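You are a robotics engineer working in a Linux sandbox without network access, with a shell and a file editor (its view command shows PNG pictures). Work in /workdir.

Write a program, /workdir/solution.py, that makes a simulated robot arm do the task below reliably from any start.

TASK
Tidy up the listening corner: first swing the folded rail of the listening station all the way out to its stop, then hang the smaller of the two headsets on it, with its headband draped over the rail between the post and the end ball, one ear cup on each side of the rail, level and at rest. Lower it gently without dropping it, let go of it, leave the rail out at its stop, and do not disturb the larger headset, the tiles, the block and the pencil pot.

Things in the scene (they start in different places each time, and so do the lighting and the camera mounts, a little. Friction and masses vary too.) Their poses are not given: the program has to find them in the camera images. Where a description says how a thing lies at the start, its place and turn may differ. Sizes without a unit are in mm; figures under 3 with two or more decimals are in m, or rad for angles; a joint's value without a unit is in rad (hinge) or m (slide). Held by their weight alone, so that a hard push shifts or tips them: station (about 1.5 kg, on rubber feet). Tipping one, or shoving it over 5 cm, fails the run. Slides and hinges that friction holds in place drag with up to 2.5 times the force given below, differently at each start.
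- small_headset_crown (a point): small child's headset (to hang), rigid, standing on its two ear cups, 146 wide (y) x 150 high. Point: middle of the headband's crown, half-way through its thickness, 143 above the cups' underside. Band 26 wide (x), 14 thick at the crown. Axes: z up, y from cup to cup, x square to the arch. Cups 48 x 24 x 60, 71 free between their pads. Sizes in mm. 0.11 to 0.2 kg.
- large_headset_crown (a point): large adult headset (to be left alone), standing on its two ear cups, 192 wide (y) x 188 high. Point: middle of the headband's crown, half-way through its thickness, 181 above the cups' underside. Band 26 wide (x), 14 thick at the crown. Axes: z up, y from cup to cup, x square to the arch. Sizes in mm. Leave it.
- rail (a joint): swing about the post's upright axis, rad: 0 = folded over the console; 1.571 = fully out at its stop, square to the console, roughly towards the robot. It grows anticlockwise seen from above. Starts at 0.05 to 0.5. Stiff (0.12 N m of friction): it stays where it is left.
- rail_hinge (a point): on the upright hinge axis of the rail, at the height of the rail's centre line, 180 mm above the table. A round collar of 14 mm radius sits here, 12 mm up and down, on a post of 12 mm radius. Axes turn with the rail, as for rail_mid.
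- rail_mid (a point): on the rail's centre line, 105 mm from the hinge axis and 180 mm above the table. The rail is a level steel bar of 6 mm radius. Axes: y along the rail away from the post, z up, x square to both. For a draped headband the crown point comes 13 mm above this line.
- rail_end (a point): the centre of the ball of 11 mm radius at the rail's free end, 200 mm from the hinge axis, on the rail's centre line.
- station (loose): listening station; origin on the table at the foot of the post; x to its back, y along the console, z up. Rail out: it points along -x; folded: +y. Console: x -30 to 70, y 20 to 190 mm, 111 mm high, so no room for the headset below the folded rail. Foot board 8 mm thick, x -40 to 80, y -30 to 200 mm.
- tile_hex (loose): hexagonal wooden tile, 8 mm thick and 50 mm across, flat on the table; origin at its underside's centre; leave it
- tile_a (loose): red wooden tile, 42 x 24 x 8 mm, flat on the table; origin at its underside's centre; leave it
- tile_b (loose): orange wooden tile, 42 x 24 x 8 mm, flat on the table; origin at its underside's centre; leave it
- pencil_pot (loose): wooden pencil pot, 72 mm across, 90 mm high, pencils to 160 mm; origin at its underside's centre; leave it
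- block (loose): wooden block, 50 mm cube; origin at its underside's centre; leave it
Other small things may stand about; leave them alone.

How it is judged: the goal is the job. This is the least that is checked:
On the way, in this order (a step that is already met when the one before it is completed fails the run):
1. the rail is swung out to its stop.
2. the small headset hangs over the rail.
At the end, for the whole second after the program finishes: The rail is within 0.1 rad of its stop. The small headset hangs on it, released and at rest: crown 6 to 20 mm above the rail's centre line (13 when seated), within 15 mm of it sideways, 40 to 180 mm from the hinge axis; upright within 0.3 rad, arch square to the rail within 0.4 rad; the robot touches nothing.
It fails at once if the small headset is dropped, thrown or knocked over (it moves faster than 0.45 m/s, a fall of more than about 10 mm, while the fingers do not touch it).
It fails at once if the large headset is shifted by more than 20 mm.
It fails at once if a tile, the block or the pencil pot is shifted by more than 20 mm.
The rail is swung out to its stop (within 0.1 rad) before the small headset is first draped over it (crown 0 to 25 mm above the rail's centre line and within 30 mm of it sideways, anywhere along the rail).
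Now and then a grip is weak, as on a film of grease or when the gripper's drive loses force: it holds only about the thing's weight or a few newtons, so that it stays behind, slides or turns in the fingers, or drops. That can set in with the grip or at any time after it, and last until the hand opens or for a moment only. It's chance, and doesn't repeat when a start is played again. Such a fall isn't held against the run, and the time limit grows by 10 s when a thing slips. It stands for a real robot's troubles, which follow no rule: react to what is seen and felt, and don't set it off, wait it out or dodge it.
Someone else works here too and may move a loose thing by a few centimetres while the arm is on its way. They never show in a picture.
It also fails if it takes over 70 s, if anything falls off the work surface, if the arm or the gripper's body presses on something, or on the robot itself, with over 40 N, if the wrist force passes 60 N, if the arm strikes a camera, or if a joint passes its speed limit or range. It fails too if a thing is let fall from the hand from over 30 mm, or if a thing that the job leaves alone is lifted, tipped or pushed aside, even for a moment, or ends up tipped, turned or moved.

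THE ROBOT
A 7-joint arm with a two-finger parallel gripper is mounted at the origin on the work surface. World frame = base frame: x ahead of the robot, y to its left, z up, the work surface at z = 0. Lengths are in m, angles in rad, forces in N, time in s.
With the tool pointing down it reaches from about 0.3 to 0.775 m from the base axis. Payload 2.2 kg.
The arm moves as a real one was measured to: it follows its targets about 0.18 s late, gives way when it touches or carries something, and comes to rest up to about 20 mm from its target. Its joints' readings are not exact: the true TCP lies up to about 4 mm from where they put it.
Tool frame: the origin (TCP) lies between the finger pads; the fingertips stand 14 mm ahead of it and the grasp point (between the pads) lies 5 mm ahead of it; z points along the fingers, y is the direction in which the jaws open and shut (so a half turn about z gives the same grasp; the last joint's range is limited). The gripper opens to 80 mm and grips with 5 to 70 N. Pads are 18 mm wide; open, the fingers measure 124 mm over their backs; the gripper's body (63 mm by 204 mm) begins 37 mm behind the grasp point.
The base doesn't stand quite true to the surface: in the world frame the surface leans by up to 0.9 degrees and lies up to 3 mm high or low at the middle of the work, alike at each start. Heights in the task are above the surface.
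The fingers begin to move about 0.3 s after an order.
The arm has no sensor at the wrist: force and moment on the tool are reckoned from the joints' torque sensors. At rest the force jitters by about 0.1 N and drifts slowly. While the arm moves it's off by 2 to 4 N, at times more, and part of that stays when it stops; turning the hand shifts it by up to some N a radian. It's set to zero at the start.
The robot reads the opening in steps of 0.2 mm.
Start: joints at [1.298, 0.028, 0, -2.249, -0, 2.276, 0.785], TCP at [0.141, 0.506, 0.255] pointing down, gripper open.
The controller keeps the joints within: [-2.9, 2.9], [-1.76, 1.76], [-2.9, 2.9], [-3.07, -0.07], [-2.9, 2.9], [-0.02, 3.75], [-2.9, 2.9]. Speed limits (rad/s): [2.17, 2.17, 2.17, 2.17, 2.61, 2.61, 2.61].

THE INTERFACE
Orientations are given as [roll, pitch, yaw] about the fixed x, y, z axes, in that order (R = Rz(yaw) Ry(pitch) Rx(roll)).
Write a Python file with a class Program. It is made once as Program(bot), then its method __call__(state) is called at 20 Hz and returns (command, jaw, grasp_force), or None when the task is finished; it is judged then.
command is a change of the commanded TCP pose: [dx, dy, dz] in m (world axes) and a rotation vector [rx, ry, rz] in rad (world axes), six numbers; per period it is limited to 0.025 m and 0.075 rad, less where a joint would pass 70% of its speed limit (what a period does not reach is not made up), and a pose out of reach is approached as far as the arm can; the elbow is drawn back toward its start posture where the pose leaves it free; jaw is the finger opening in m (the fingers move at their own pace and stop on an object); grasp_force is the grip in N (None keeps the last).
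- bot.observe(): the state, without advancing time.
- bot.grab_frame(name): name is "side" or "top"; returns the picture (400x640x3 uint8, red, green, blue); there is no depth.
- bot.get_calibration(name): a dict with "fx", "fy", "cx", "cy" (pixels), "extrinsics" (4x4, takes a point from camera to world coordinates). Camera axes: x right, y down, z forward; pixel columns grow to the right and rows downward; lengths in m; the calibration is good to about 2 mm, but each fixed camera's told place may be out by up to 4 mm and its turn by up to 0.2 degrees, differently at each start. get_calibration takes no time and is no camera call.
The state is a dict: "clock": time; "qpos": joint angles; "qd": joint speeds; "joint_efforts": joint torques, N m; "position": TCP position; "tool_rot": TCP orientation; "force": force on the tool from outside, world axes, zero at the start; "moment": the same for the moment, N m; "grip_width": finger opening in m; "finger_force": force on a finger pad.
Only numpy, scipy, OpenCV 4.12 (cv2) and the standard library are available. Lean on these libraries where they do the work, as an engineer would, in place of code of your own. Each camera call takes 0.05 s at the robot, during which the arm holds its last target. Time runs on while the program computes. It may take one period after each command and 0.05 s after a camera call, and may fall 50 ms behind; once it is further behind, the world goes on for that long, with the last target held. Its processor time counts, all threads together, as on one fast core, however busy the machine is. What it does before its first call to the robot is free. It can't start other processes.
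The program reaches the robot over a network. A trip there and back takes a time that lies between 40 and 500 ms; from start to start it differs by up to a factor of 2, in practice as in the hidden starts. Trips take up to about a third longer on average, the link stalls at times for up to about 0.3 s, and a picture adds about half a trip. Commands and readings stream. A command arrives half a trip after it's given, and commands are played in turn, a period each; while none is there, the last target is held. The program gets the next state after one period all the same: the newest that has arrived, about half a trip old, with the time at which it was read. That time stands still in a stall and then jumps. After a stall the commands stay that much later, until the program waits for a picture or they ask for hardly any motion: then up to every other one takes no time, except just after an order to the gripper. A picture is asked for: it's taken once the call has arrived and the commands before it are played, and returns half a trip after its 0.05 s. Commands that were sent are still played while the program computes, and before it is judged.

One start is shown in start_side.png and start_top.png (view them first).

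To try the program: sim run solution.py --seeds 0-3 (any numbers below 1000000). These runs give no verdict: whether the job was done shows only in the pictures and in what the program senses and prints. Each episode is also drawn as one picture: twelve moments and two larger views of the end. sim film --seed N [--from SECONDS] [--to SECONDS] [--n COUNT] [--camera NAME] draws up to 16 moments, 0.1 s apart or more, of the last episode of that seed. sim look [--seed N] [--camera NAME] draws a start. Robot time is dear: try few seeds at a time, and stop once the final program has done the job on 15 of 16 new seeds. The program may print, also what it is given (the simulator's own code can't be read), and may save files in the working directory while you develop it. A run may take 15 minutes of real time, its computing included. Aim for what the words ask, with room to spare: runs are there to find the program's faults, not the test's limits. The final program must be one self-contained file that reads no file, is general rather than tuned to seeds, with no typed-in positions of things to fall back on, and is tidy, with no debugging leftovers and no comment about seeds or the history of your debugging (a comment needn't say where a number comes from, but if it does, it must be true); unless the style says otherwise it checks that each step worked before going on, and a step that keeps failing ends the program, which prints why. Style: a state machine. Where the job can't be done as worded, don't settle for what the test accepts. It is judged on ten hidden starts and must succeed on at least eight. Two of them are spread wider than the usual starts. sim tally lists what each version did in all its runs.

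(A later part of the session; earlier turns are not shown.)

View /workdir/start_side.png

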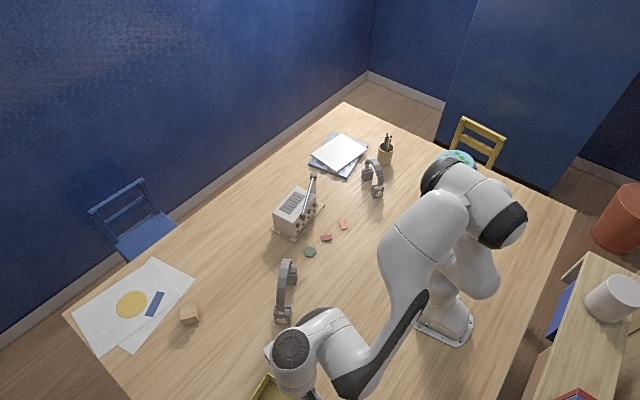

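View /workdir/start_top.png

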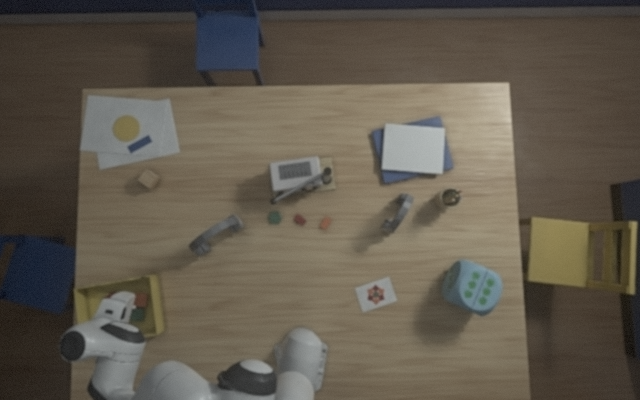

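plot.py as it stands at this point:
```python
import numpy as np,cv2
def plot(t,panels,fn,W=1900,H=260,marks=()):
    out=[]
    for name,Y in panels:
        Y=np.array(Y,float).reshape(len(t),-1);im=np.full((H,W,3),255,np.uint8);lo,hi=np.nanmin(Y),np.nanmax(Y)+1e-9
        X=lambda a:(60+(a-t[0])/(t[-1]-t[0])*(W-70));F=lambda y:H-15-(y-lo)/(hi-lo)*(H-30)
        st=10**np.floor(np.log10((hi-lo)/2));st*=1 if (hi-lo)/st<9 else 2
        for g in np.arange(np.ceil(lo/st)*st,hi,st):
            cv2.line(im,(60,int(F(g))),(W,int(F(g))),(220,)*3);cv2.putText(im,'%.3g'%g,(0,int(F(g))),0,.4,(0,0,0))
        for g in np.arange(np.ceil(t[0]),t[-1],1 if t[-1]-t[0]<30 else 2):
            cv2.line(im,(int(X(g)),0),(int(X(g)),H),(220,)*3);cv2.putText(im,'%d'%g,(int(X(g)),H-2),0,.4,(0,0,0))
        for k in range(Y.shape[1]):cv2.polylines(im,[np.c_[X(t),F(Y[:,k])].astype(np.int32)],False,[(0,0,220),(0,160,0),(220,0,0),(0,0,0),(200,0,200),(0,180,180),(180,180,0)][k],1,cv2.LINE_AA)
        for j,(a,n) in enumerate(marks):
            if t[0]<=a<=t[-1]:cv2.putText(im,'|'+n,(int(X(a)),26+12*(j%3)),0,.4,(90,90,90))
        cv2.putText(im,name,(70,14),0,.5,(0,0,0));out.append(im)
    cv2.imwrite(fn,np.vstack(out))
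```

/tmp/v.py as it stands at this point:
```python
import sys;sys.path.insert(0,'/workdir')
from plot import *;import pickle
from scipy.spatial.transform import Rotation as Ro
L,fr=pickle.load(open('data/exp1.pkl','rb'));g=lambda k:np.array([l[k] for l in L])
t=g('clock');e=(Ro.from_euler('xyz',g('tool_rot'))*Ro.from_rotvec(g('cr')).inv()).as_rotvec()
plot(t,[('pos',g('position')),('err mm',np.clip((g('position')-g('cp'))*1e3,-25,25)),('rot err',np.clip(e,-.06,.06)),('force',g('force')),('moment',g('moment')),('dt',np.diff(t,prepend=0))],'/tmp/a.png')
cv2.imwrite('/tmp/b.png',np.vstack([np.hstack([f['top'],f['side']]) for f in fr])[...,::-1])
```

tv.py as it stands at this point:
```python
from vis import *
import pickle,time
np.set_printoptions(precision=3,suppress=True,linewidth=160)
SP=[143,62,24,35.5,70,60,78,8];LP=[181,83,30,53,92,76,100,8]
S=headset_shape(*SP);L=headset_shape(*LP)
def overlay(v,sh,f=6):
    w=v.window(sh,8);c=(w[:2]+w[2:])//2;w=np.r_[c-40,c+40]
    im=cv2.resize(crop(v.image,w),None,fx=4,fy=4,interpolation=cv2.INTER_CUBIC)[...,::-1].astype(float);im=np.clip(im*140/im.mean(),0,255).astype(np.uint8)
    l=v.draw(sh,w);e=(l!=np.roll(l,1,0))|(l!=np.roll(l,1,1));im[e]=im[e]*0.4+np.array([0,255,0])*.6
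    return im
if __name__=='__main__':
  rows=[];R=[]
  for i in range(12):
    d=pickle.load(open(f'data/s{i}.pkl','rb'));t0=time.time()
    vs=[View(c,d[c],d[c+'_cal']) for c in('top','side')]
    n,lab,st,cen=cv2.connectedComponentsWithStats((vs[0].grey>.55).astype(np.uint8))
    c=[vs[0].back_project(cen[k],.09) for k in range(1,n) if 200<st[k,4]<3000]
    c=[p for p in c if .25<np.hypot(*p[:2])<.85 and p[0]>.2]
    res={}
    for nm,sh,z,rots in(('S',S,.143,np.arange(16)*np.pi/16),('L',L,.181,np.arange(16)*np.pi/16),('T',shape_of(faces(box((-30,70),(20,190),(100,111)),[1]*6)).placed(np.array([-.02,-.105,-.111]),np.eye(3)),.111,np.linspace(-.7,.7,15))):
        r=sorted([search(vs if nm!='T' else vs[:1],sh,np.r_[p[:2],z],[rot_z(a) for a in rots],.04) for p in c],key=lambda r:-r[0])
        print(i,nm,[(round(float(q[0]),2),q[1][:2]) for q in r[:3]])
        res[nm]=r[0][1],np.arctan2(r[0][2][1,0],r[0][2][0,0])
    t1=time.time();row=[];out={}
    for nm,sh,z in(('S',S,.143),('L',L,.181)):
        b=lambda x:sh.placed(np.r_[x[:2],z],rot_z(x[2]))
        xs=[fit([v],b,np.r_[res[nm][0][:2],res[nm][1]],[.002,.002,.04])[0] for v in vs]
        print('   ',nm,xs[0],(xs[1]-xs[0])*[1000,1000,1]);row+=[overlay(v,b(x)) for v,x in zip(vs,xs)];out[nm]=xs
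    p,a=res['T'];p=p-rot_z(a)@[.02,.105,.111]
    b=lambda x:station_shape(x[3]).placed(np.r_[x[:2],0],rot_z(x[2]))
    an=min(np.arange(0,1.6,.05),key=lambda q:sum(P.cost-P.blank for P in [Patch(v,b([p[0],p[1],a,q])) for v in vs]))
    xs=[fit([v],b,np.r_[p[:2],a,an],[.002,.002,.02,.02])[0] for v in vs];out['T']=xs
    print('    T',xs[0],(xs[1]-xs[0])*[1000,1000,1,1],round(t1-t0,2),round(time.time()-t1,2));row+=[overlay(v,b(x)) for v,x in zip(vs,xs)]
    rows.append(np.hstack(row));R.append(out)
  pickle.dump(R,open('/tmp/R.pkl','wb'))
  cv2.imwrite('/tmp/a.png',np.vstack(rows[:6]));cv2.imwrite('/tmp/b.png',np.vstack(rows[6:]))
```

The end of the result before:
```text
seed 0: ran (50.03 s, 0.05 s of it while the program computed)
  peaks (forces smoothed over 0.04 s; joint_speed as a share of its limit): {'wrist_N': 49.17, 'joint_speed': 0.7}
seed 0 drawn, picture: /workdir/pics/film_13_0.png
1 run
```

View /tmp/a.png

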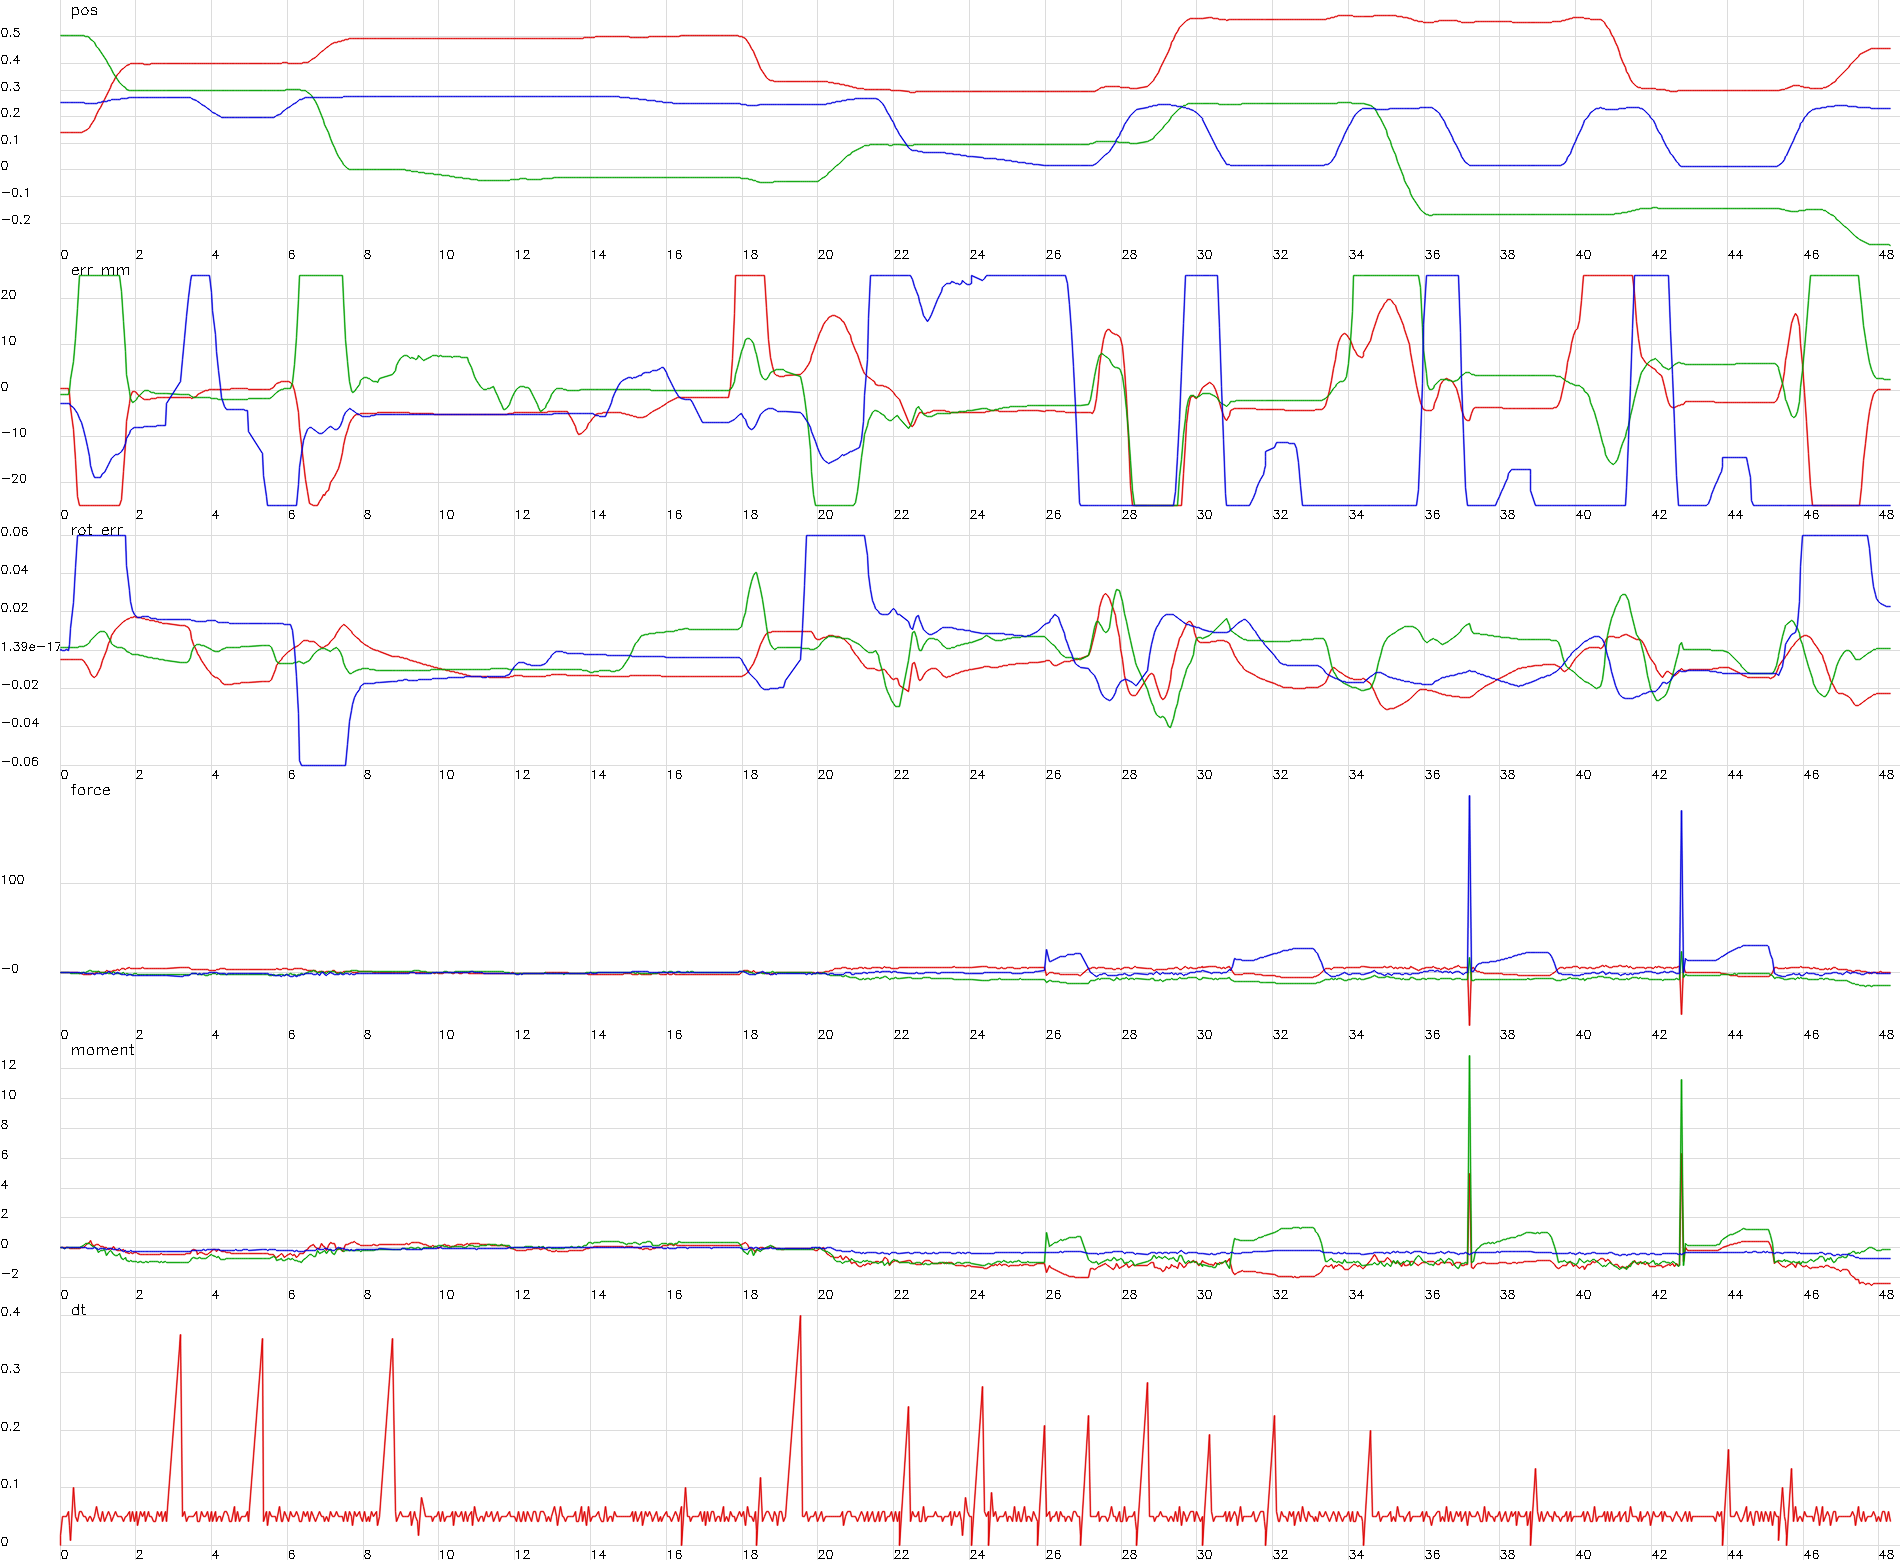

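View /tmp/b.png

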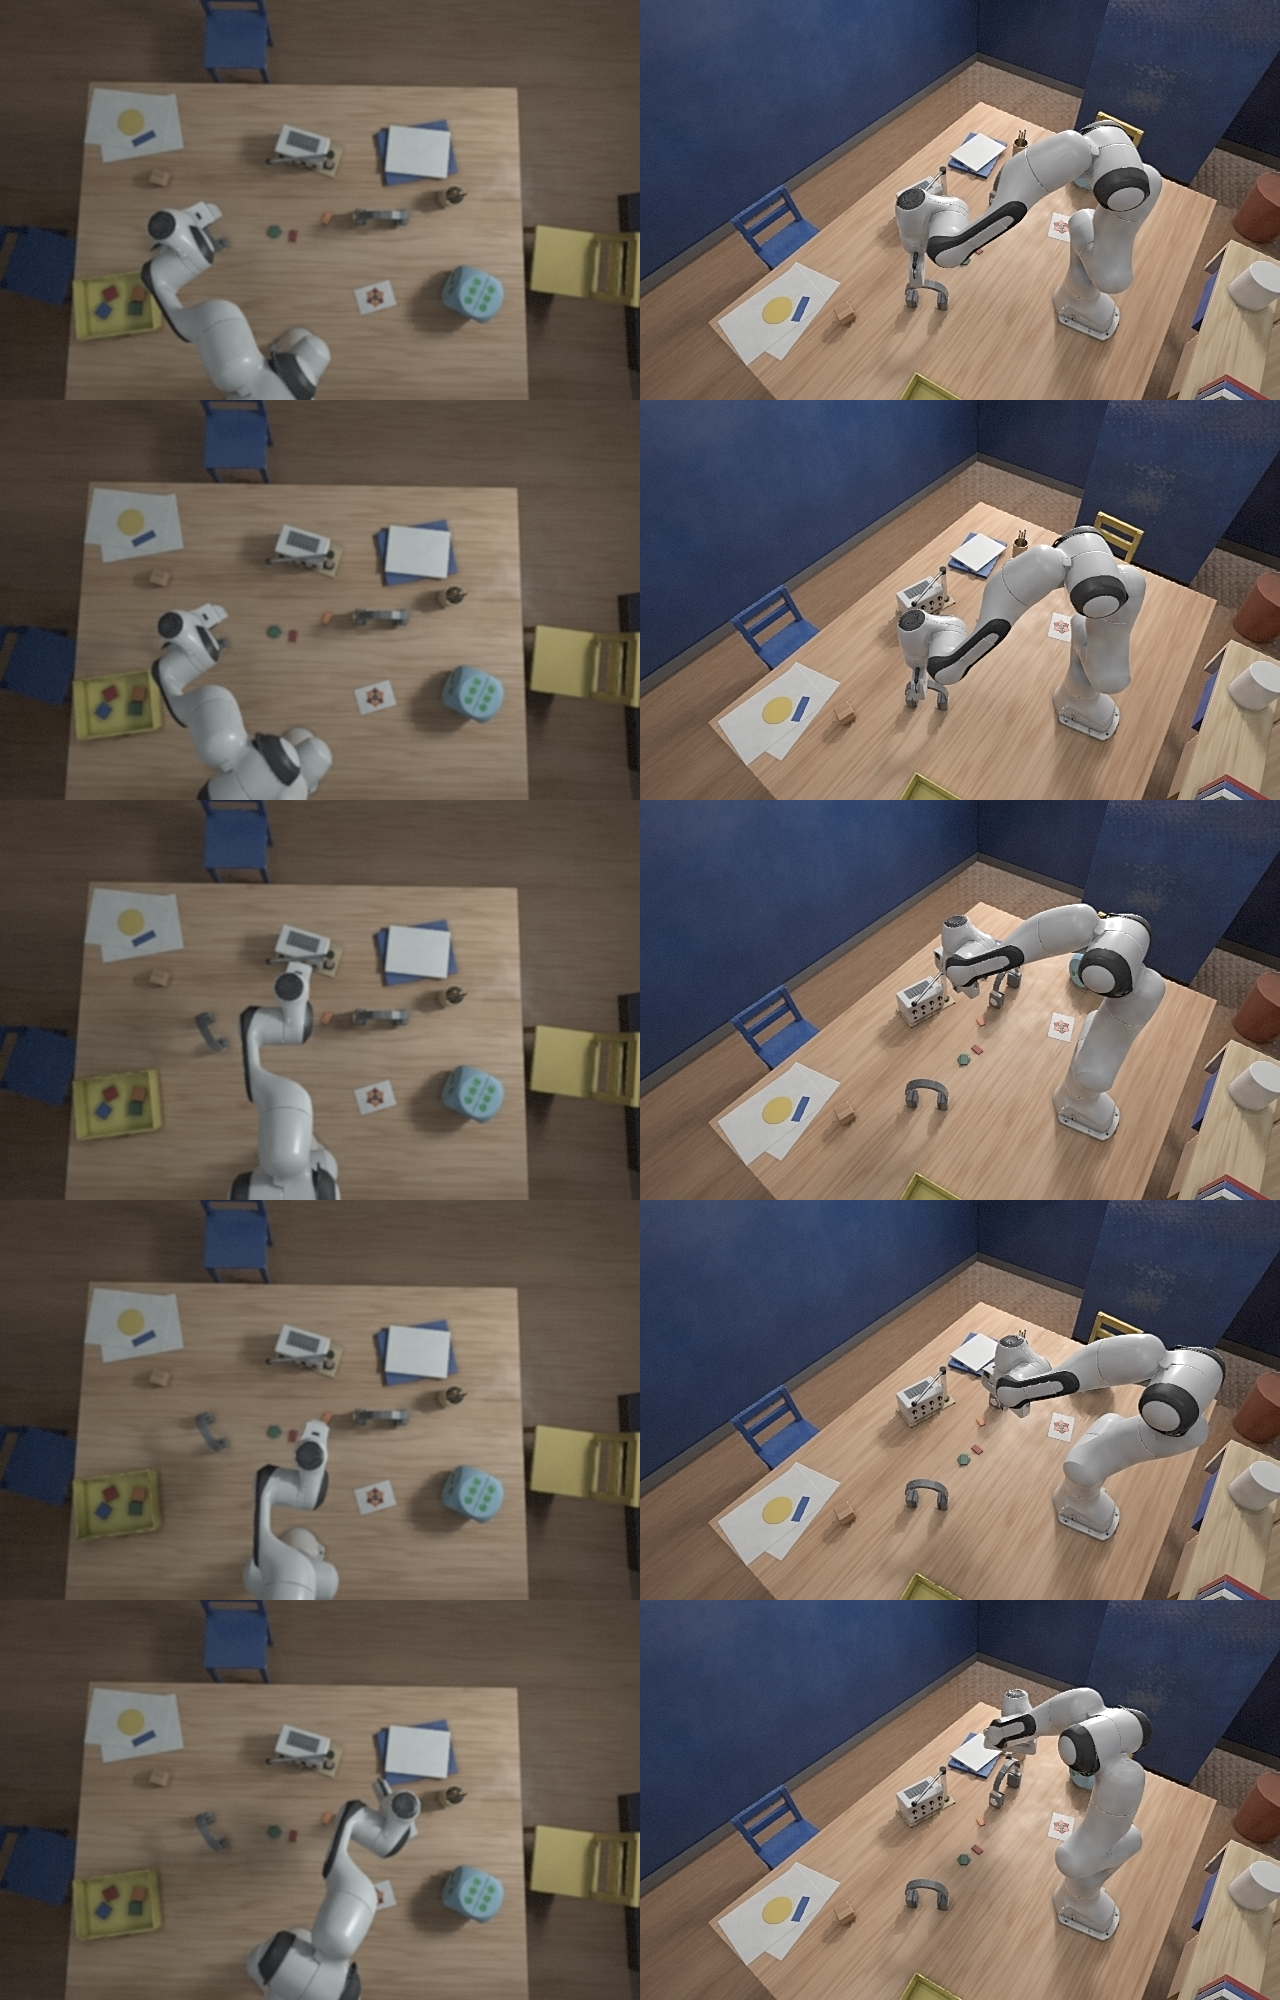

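```bash
cd /workdir; cat > /tmp/v.py <<'E'
import sys;sys.path.insert(0,'/workdir')
from plot import *;import pickle
np.set_printoptions(precision=4,suppress=True,linewidth=160)
from scipy.spatial.transform import Rotation as Ro
L,fr=pickle.load(open('data/exp1.pkl','rb'));A=L
L=[l for l in L if l['clock']<27];g=lambda k:np.array([l[k] for l in L])
t=g('clock')
plot(t,[('pos',g('position')),('force',np.clip(g('force'),-10,10)),('fz',np.clip(g('force')[:,2],-5,5)),('qd',np.clip(g('qd'),-.1,.1)),('grip',g('grip_width'))],'/tmp/a.png',H=330)
def fk(q):
    T=np.eye(4);o=[]
    for a,d,al,th in zip([0,0,0,.0825,-.0825,0,.088],[.333,0,.316,0,.384,0,0],np.array([0,-1,1,1,-1,1,1])*np.pi/2,q):
        c,s,ca,sa=np.cos(th),np.sin(th),np.cos(al),np.sin(al)
        T=T@np.array([[c,-s,0,a],[s*ca,c*ca,-sa,-d*sa],[s*sa,c*sa,ca,d*ca],[0,0,0,1]]);o.append(T)
    return o
for l in A[::120]:
    T=fk(l['qpos'])[-1];print(T[:3,:3].T@(l['position']-T[:3,3]),(Ro.from_matrix(T[:3,:3]).inv()*Ro.from_euler('xyz',l['tool_rot'])).as_rotvec(),l['qpos'])
for tt in (26.1,26.6,31.2,32.6,37.6,38.8,43.2,44.6):
    l=min(A,key=lambda l:abs(l['clock']-tt));print(tt,l['position'],l['cp'],l['force'],l['tool_rot'])
E
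python3 /tmp/v.py
```

View /tmp/a.png

```text
[-0.     -0.      0.2056] [ 0.     -0.     -0.7854] [ 1.2979  0.0324  0.0001 -2.2493  0.      2.2766  0.7854]
[-0.     -0.      0.2056] [ 0.     -0.     -0.7854] [ 0.699  -0.0721 -0.0848 -2.3227 -0.0078  2.2578  0.7945]
[ 0.     -0.      0.2056] [ 0.      0.     -0.7854] [ 0.0263 -0.0874 -0.0874 -2.3329 -0.0262  2.2567 -0.5539]
[ 0.     -0.      0.2056] [ 0.      0.     -0.7854] [-0.0965 -0.5421 -0.047  -2.8437 -0.0197  2.2999 -0.6182]
[-0.     -0.      0.2056] [ 0.     -0.     -0.7854] [ 0.1195  0.2394  0.0176 -2.897  -0.692   3.1251  1.6064]
[-0.     -0.      0.2056] [ 0.     -0.     -0.7854] [ 0.2716  0.7244  0.1378 -1.9032 -0.1932  2.6058  1.312 ]
[-0.     -0.      0.2056] [ 0.     -0.     -0.7854] [-0.1905  0.6484 -0.0904 -2.0629  0.0672  2.705   0.4729]
[-0.     -0.      0.2056] [ 0.     -0.     -0.7854] [-0.409   0.3244 -0.019  -2.8679  0.0638  3.1965  0.3053]
26.1 [0.2955 0.0966 0.015 ] [ 0.3    0.1   -0.012] [ 0.7079 -8.3331 12.2525] [3.1364 0.0043 0.0145]
26.6 [0.2952 0.0967 0.0149] [ 0.3     0.1    -0.0083] [ -1.9459 -11.6534  20.2022] [ 3.1354 -0.0038  0.0033]
31.2 [0.5659 0.2477 0.0177] [0.57  0.25  0.047] [-1.2716 -9.3013 14.3543] [3.1332 0.0063 0.0153]
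32.6 [0.5656 0.2477 0.0174] [0.57  0.25  0.029] [ -4.7176 -11.838   26.856 ] [ 3.1217  0.0048 -0.0081]
37.6 [ 0.5562 -0.1668  0.015 ] [ 0.56  -0.17   0.046] [-0.1205 -7.3612 11.9102] [ 3.1224  0.0078 -0.0135]
38.8 [ 0.556  -0.1669  0.0147] [ 0.56  -0.17   0.032] [-3.3818 -6.9039 23.1007] [ 3.1329  0.0055 -0.0169]
43.2 [ 0.2974 -0.1444  0.0134] [ 0.3   -0.15   0.044] [ 0.7822 -2.9742 13.7232] [ 3.1312  0.0001 -0.0107]
44.6 [ 0.2972 -0.1442  0.0132] [ 0.3    -0.15    0.0322] [-4.303  -0.6257 30.5158] [ 3.1272 -0.0121 -0.012 ]
```

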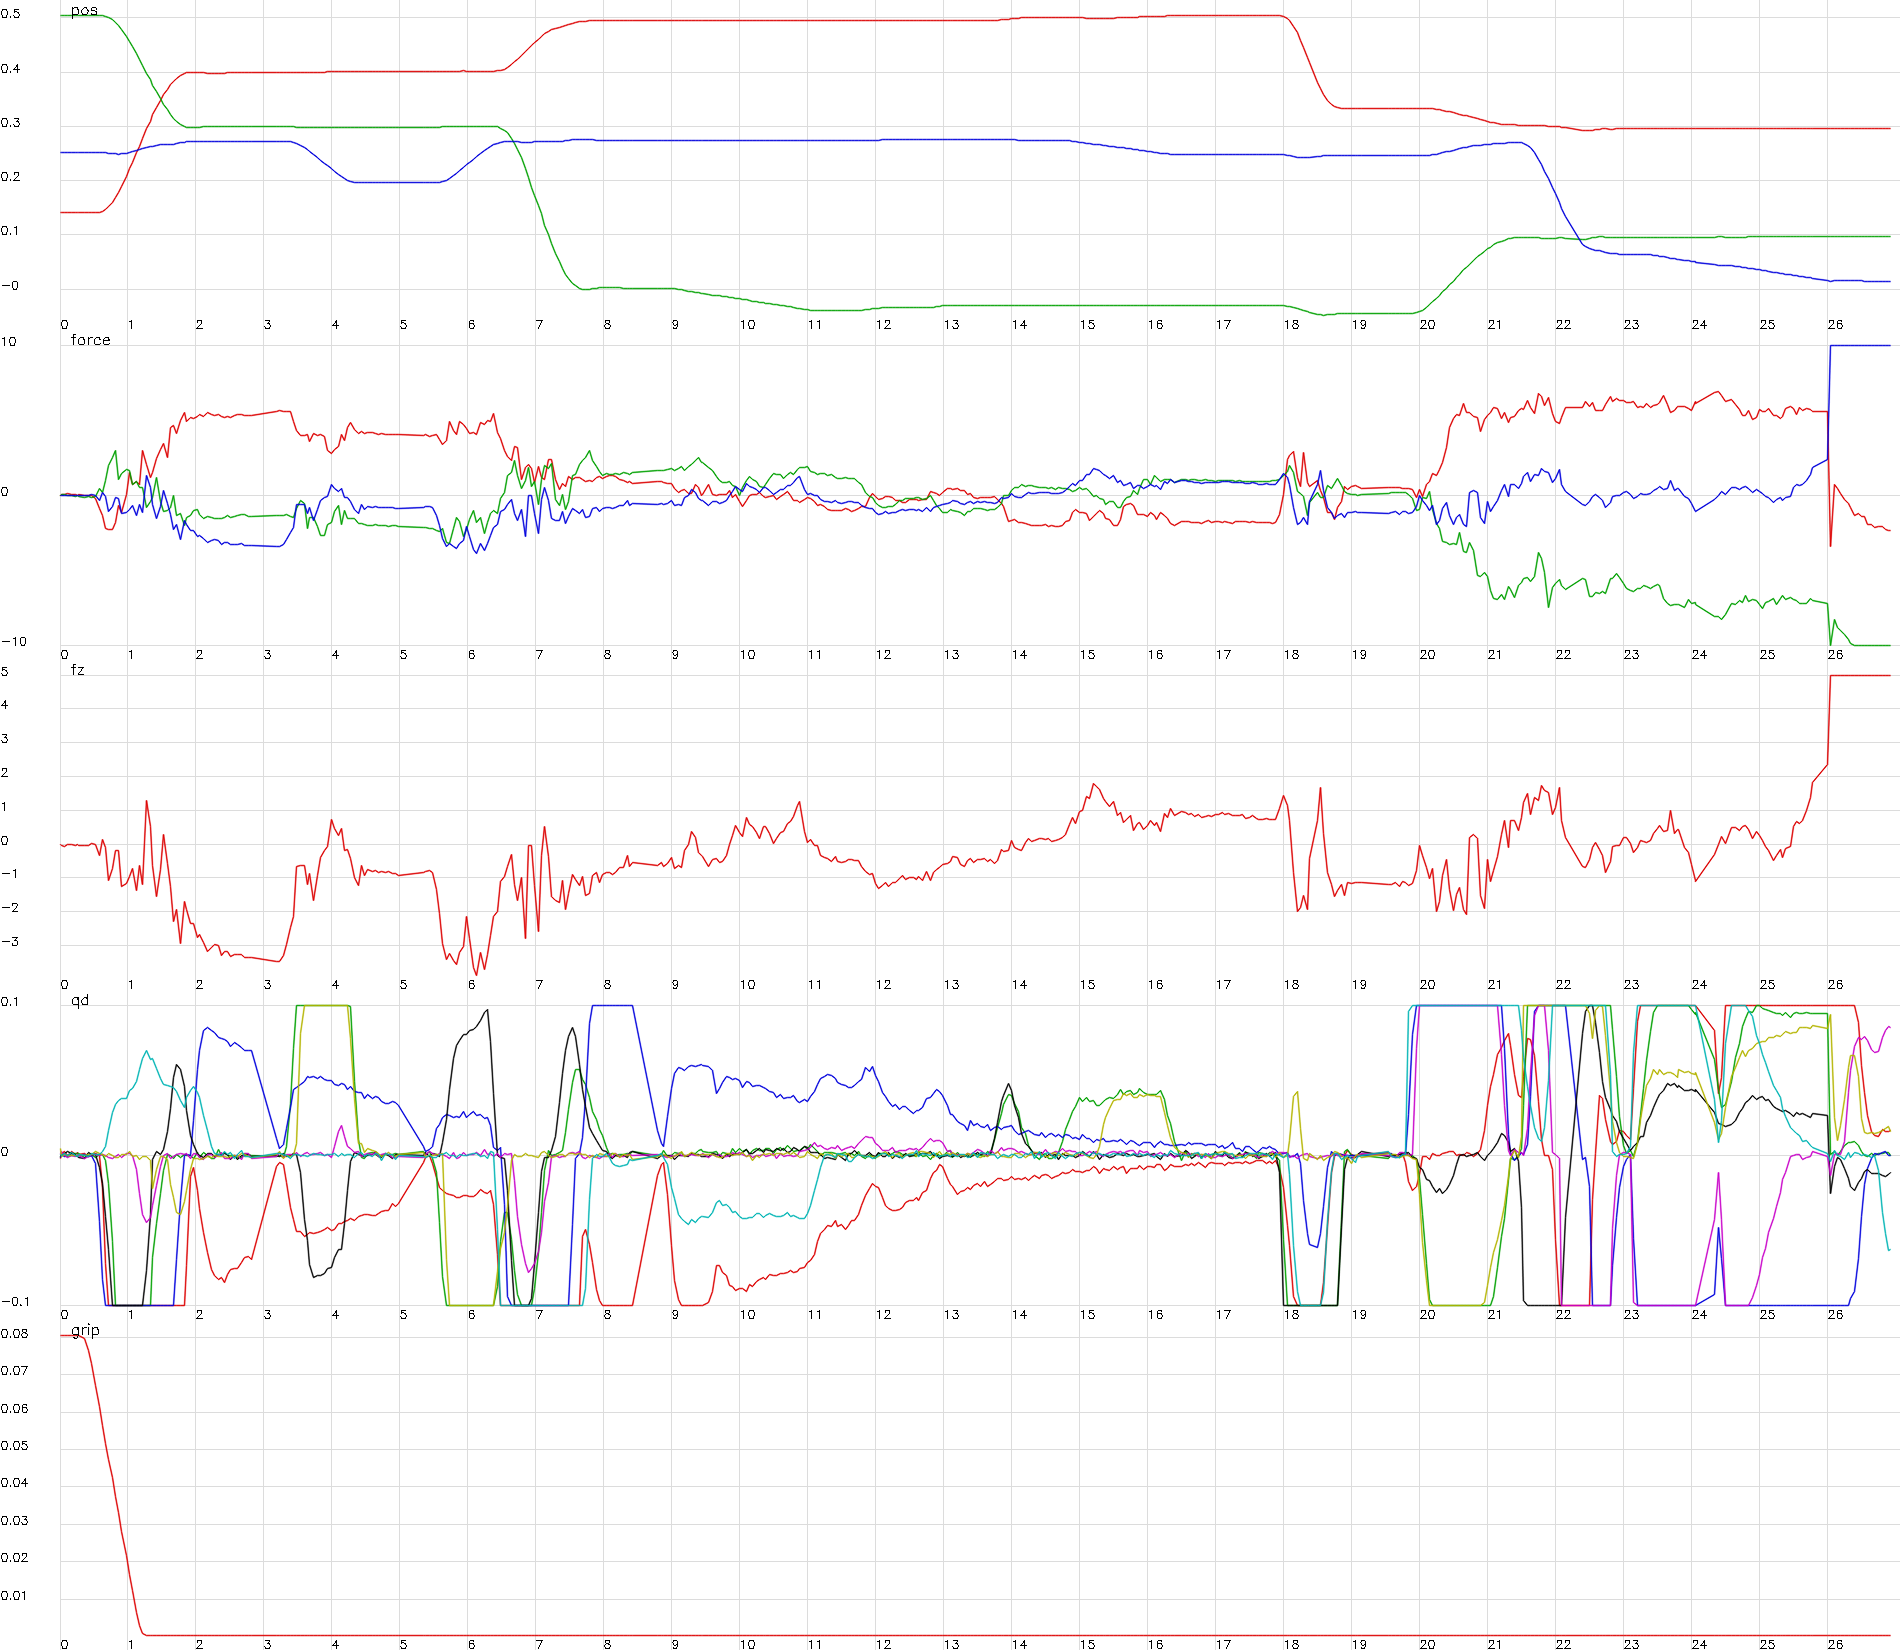

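```bash
cd /workdir; cat > /tmp/v.py <<'E'
import sys;sys.path.insert(0,'/workdir')
from tv import *
R=pickle.load(open('/tmp/R.pkl','rb'))
out={k:[] for k in 'SLT'}
G=np.array((5,53,45,165,-36,75,40,43,12.))
for i in range(12):
    d=pickle.load(open(f'data/s{i}.pkl','rb'))
    vs=[View(c,d[c],d[c+'_cal']) for c in('top','side')]
    for j,v in enumerate(vs):
        for nm,P in(('S',SP),('L',LP)):
            if nm=='L' and i==8: continue
            b=lambda x:headset_shape(P[0],*x[3:]).placed(np.r_[x[:2],P[0]/1000+.002],rot_z(x[2]))
            x,p=fit([v],b,np.r_[R[i][nm][j],P[1:]],[.002,.002,.04]+[1.5]*7,np.array([1,1,1]+[4]*7))
            out[nm].append((j,*x[3:],1-p[0].cost/p[0].blank))
        if i!=1:
            b=lambda x:station_shape(x[3],x[4:]).placed(np.r_[x[:2],.002],rot_z(x[2]))
            x,p=fit([v],b,np.r_[R[i]['T'][j],G],[.002,.002,.02,.02]+[1.5]*9,np.array([1,1,1,1]+[5]*9))
            out['T'].append((j,*x[4:],1-p[0].cost/p[0].blank))
for k,a in out.items():
    a=np.array(a)
    for j in(0,1):print(k,j,np.median(a[a[:,0]==j],0)[1:],a[a[:,0]==j].std(0)[1:].round(1))
E
OMP_NUM_THREADS=1 python3 /tmp/v.py
for s in $(seq 16 63); do p=$(sim look --seed $s --camera top | awk '{print $2}'); mv $p looks/${s}_top.png; done
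python3 -c "
import cv2,numpy as np
ims=[cv2.putText(np.clip(cv2.imread(f'looks/{s}_top.png')[105:285,150:470]*1.4,0,255).astype(np.uint8),str(s),(5,15),0,.5,(255,255,255)) for s in range(16,64)]
cv2.imwrite('/tmp/a.png',np.vstack([np.hstack(ims[i*6:i*6+6]) for i in range(8)]))"
```

View /tmp/a.png

```text
S 0 [62.967 20.453 35.755 68.965 59.418 77.948  6.978  0.744] [1.4 2.4 1.3 1.  0.7 0.8 1.7 0. ]
S 1 [66.679 23.664 36.042 69.208 59.598 79.002  9.243  0.676] [1.8 1.5 1.4 1.1 2.6 1.3 2.1 0.1]
L 0 [80.537 26.712 51.197 88.059 76.037 99.319  6.076  0.667] [1.4 1.2 1.7 1.9 0.6 1.1 0.8 0.1]
L 1 [86.035 26.622 49.989 88.446 76.023 99.842  8.123  0.573] [1.2 1.3 1.3 1.1 1.8 1.1 2.1 0.1]
T 0 [  4.828  54.155  54.397 160.784 -41.123  74.271  44.552  41.429  12.304   0.78 ] [1.7 0.9 2.1 0.5 3.3 1.4 1.8 1.6 0.8 0. ]
T 1 [  5.923  55.462  51.389 158.812 -32.314  74.422  44.158  40.853  11.896   0.722] [1.8 2.  2.7 2.  0.7 0.9 0.8 0.5 0.9 0. ]
```

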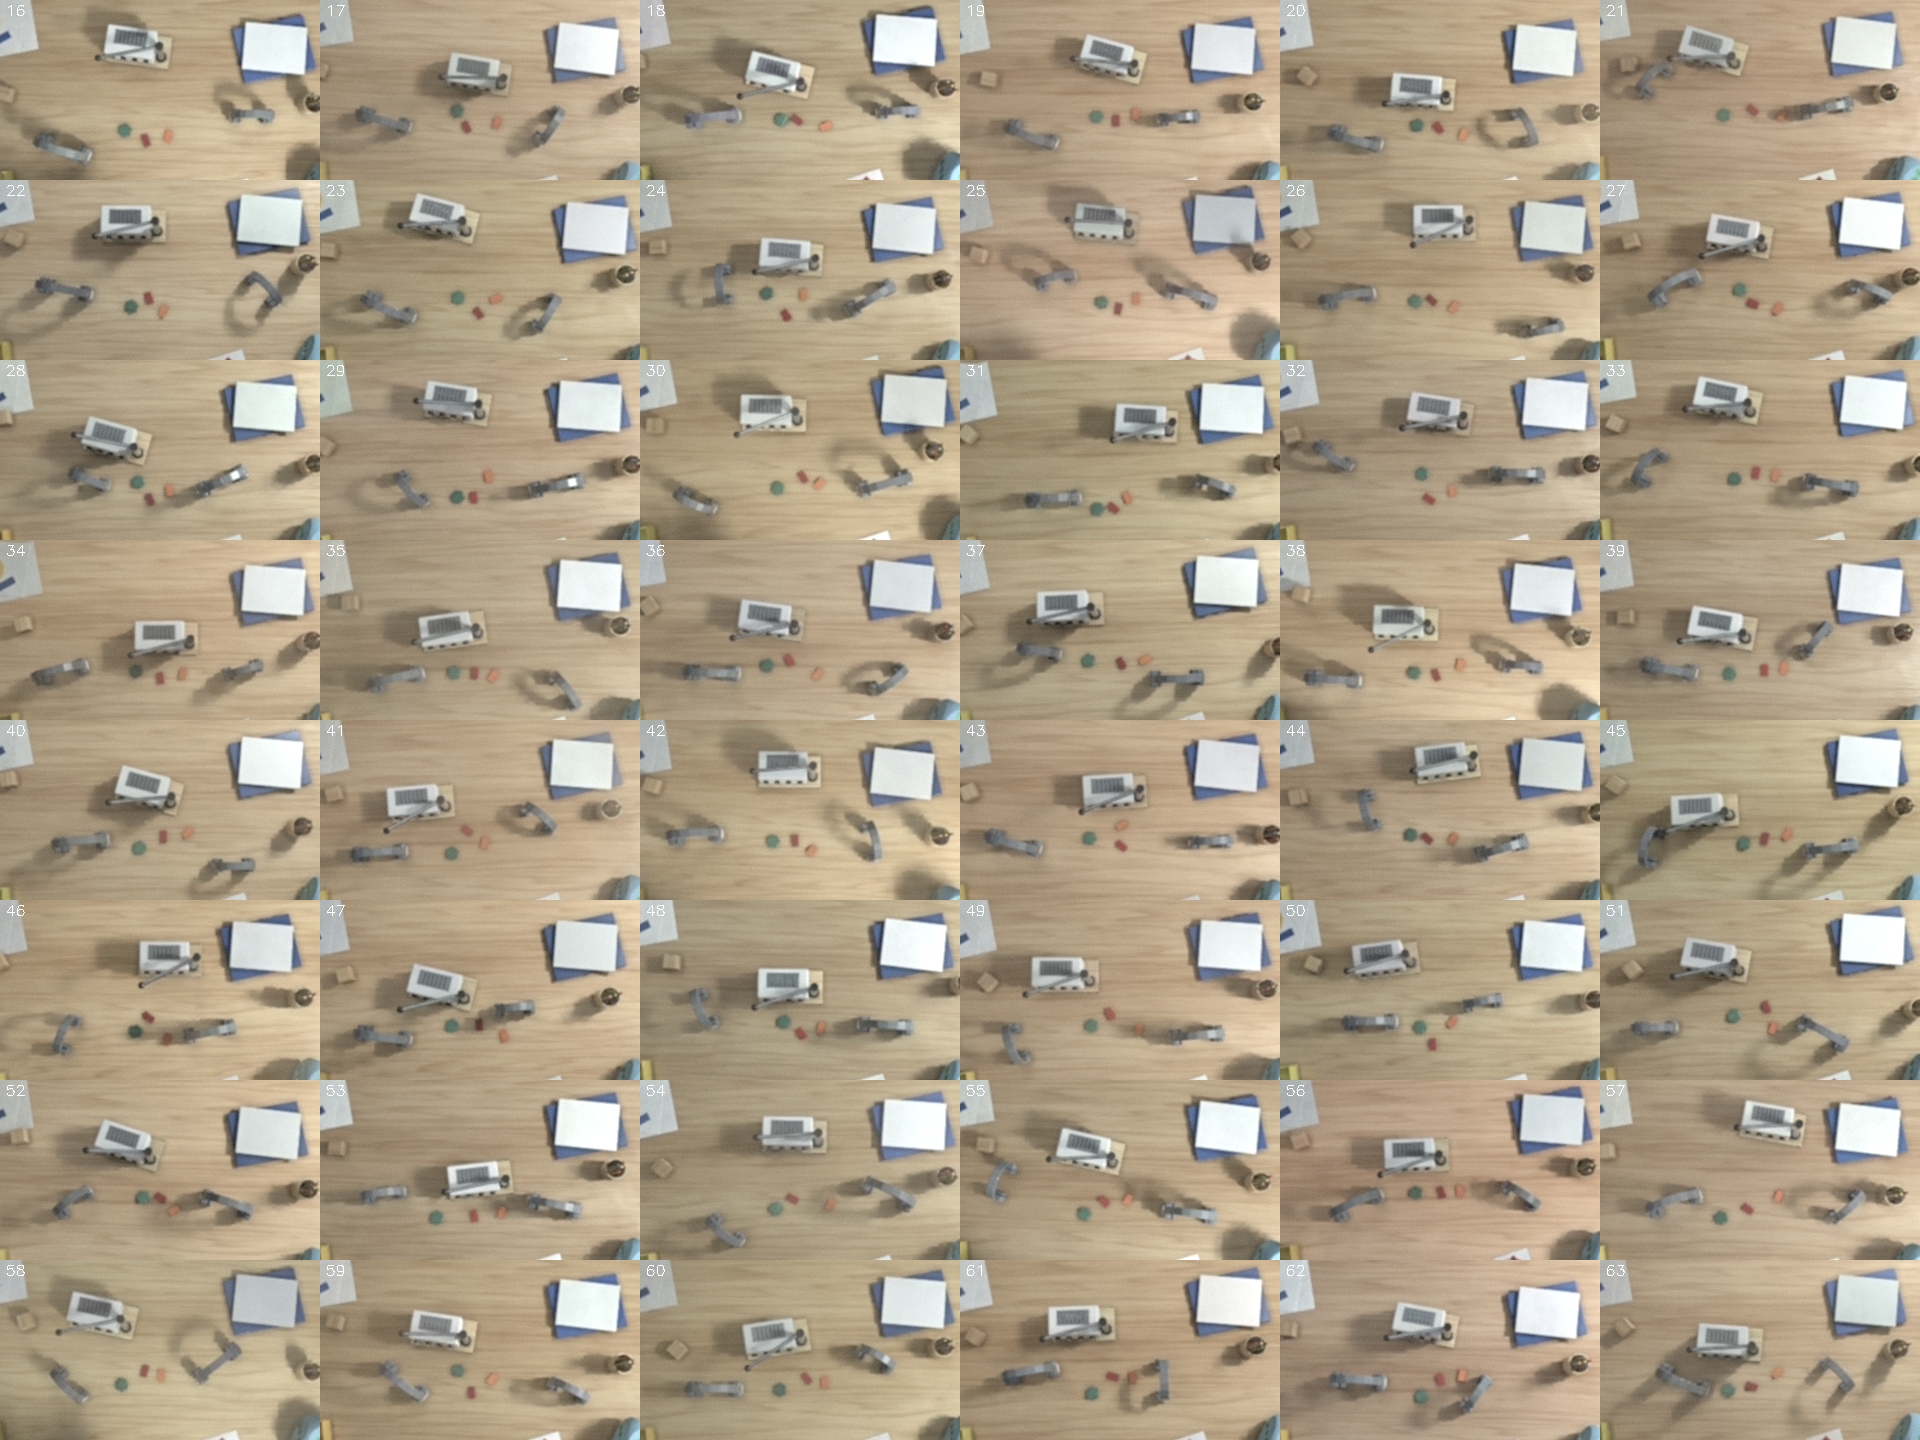

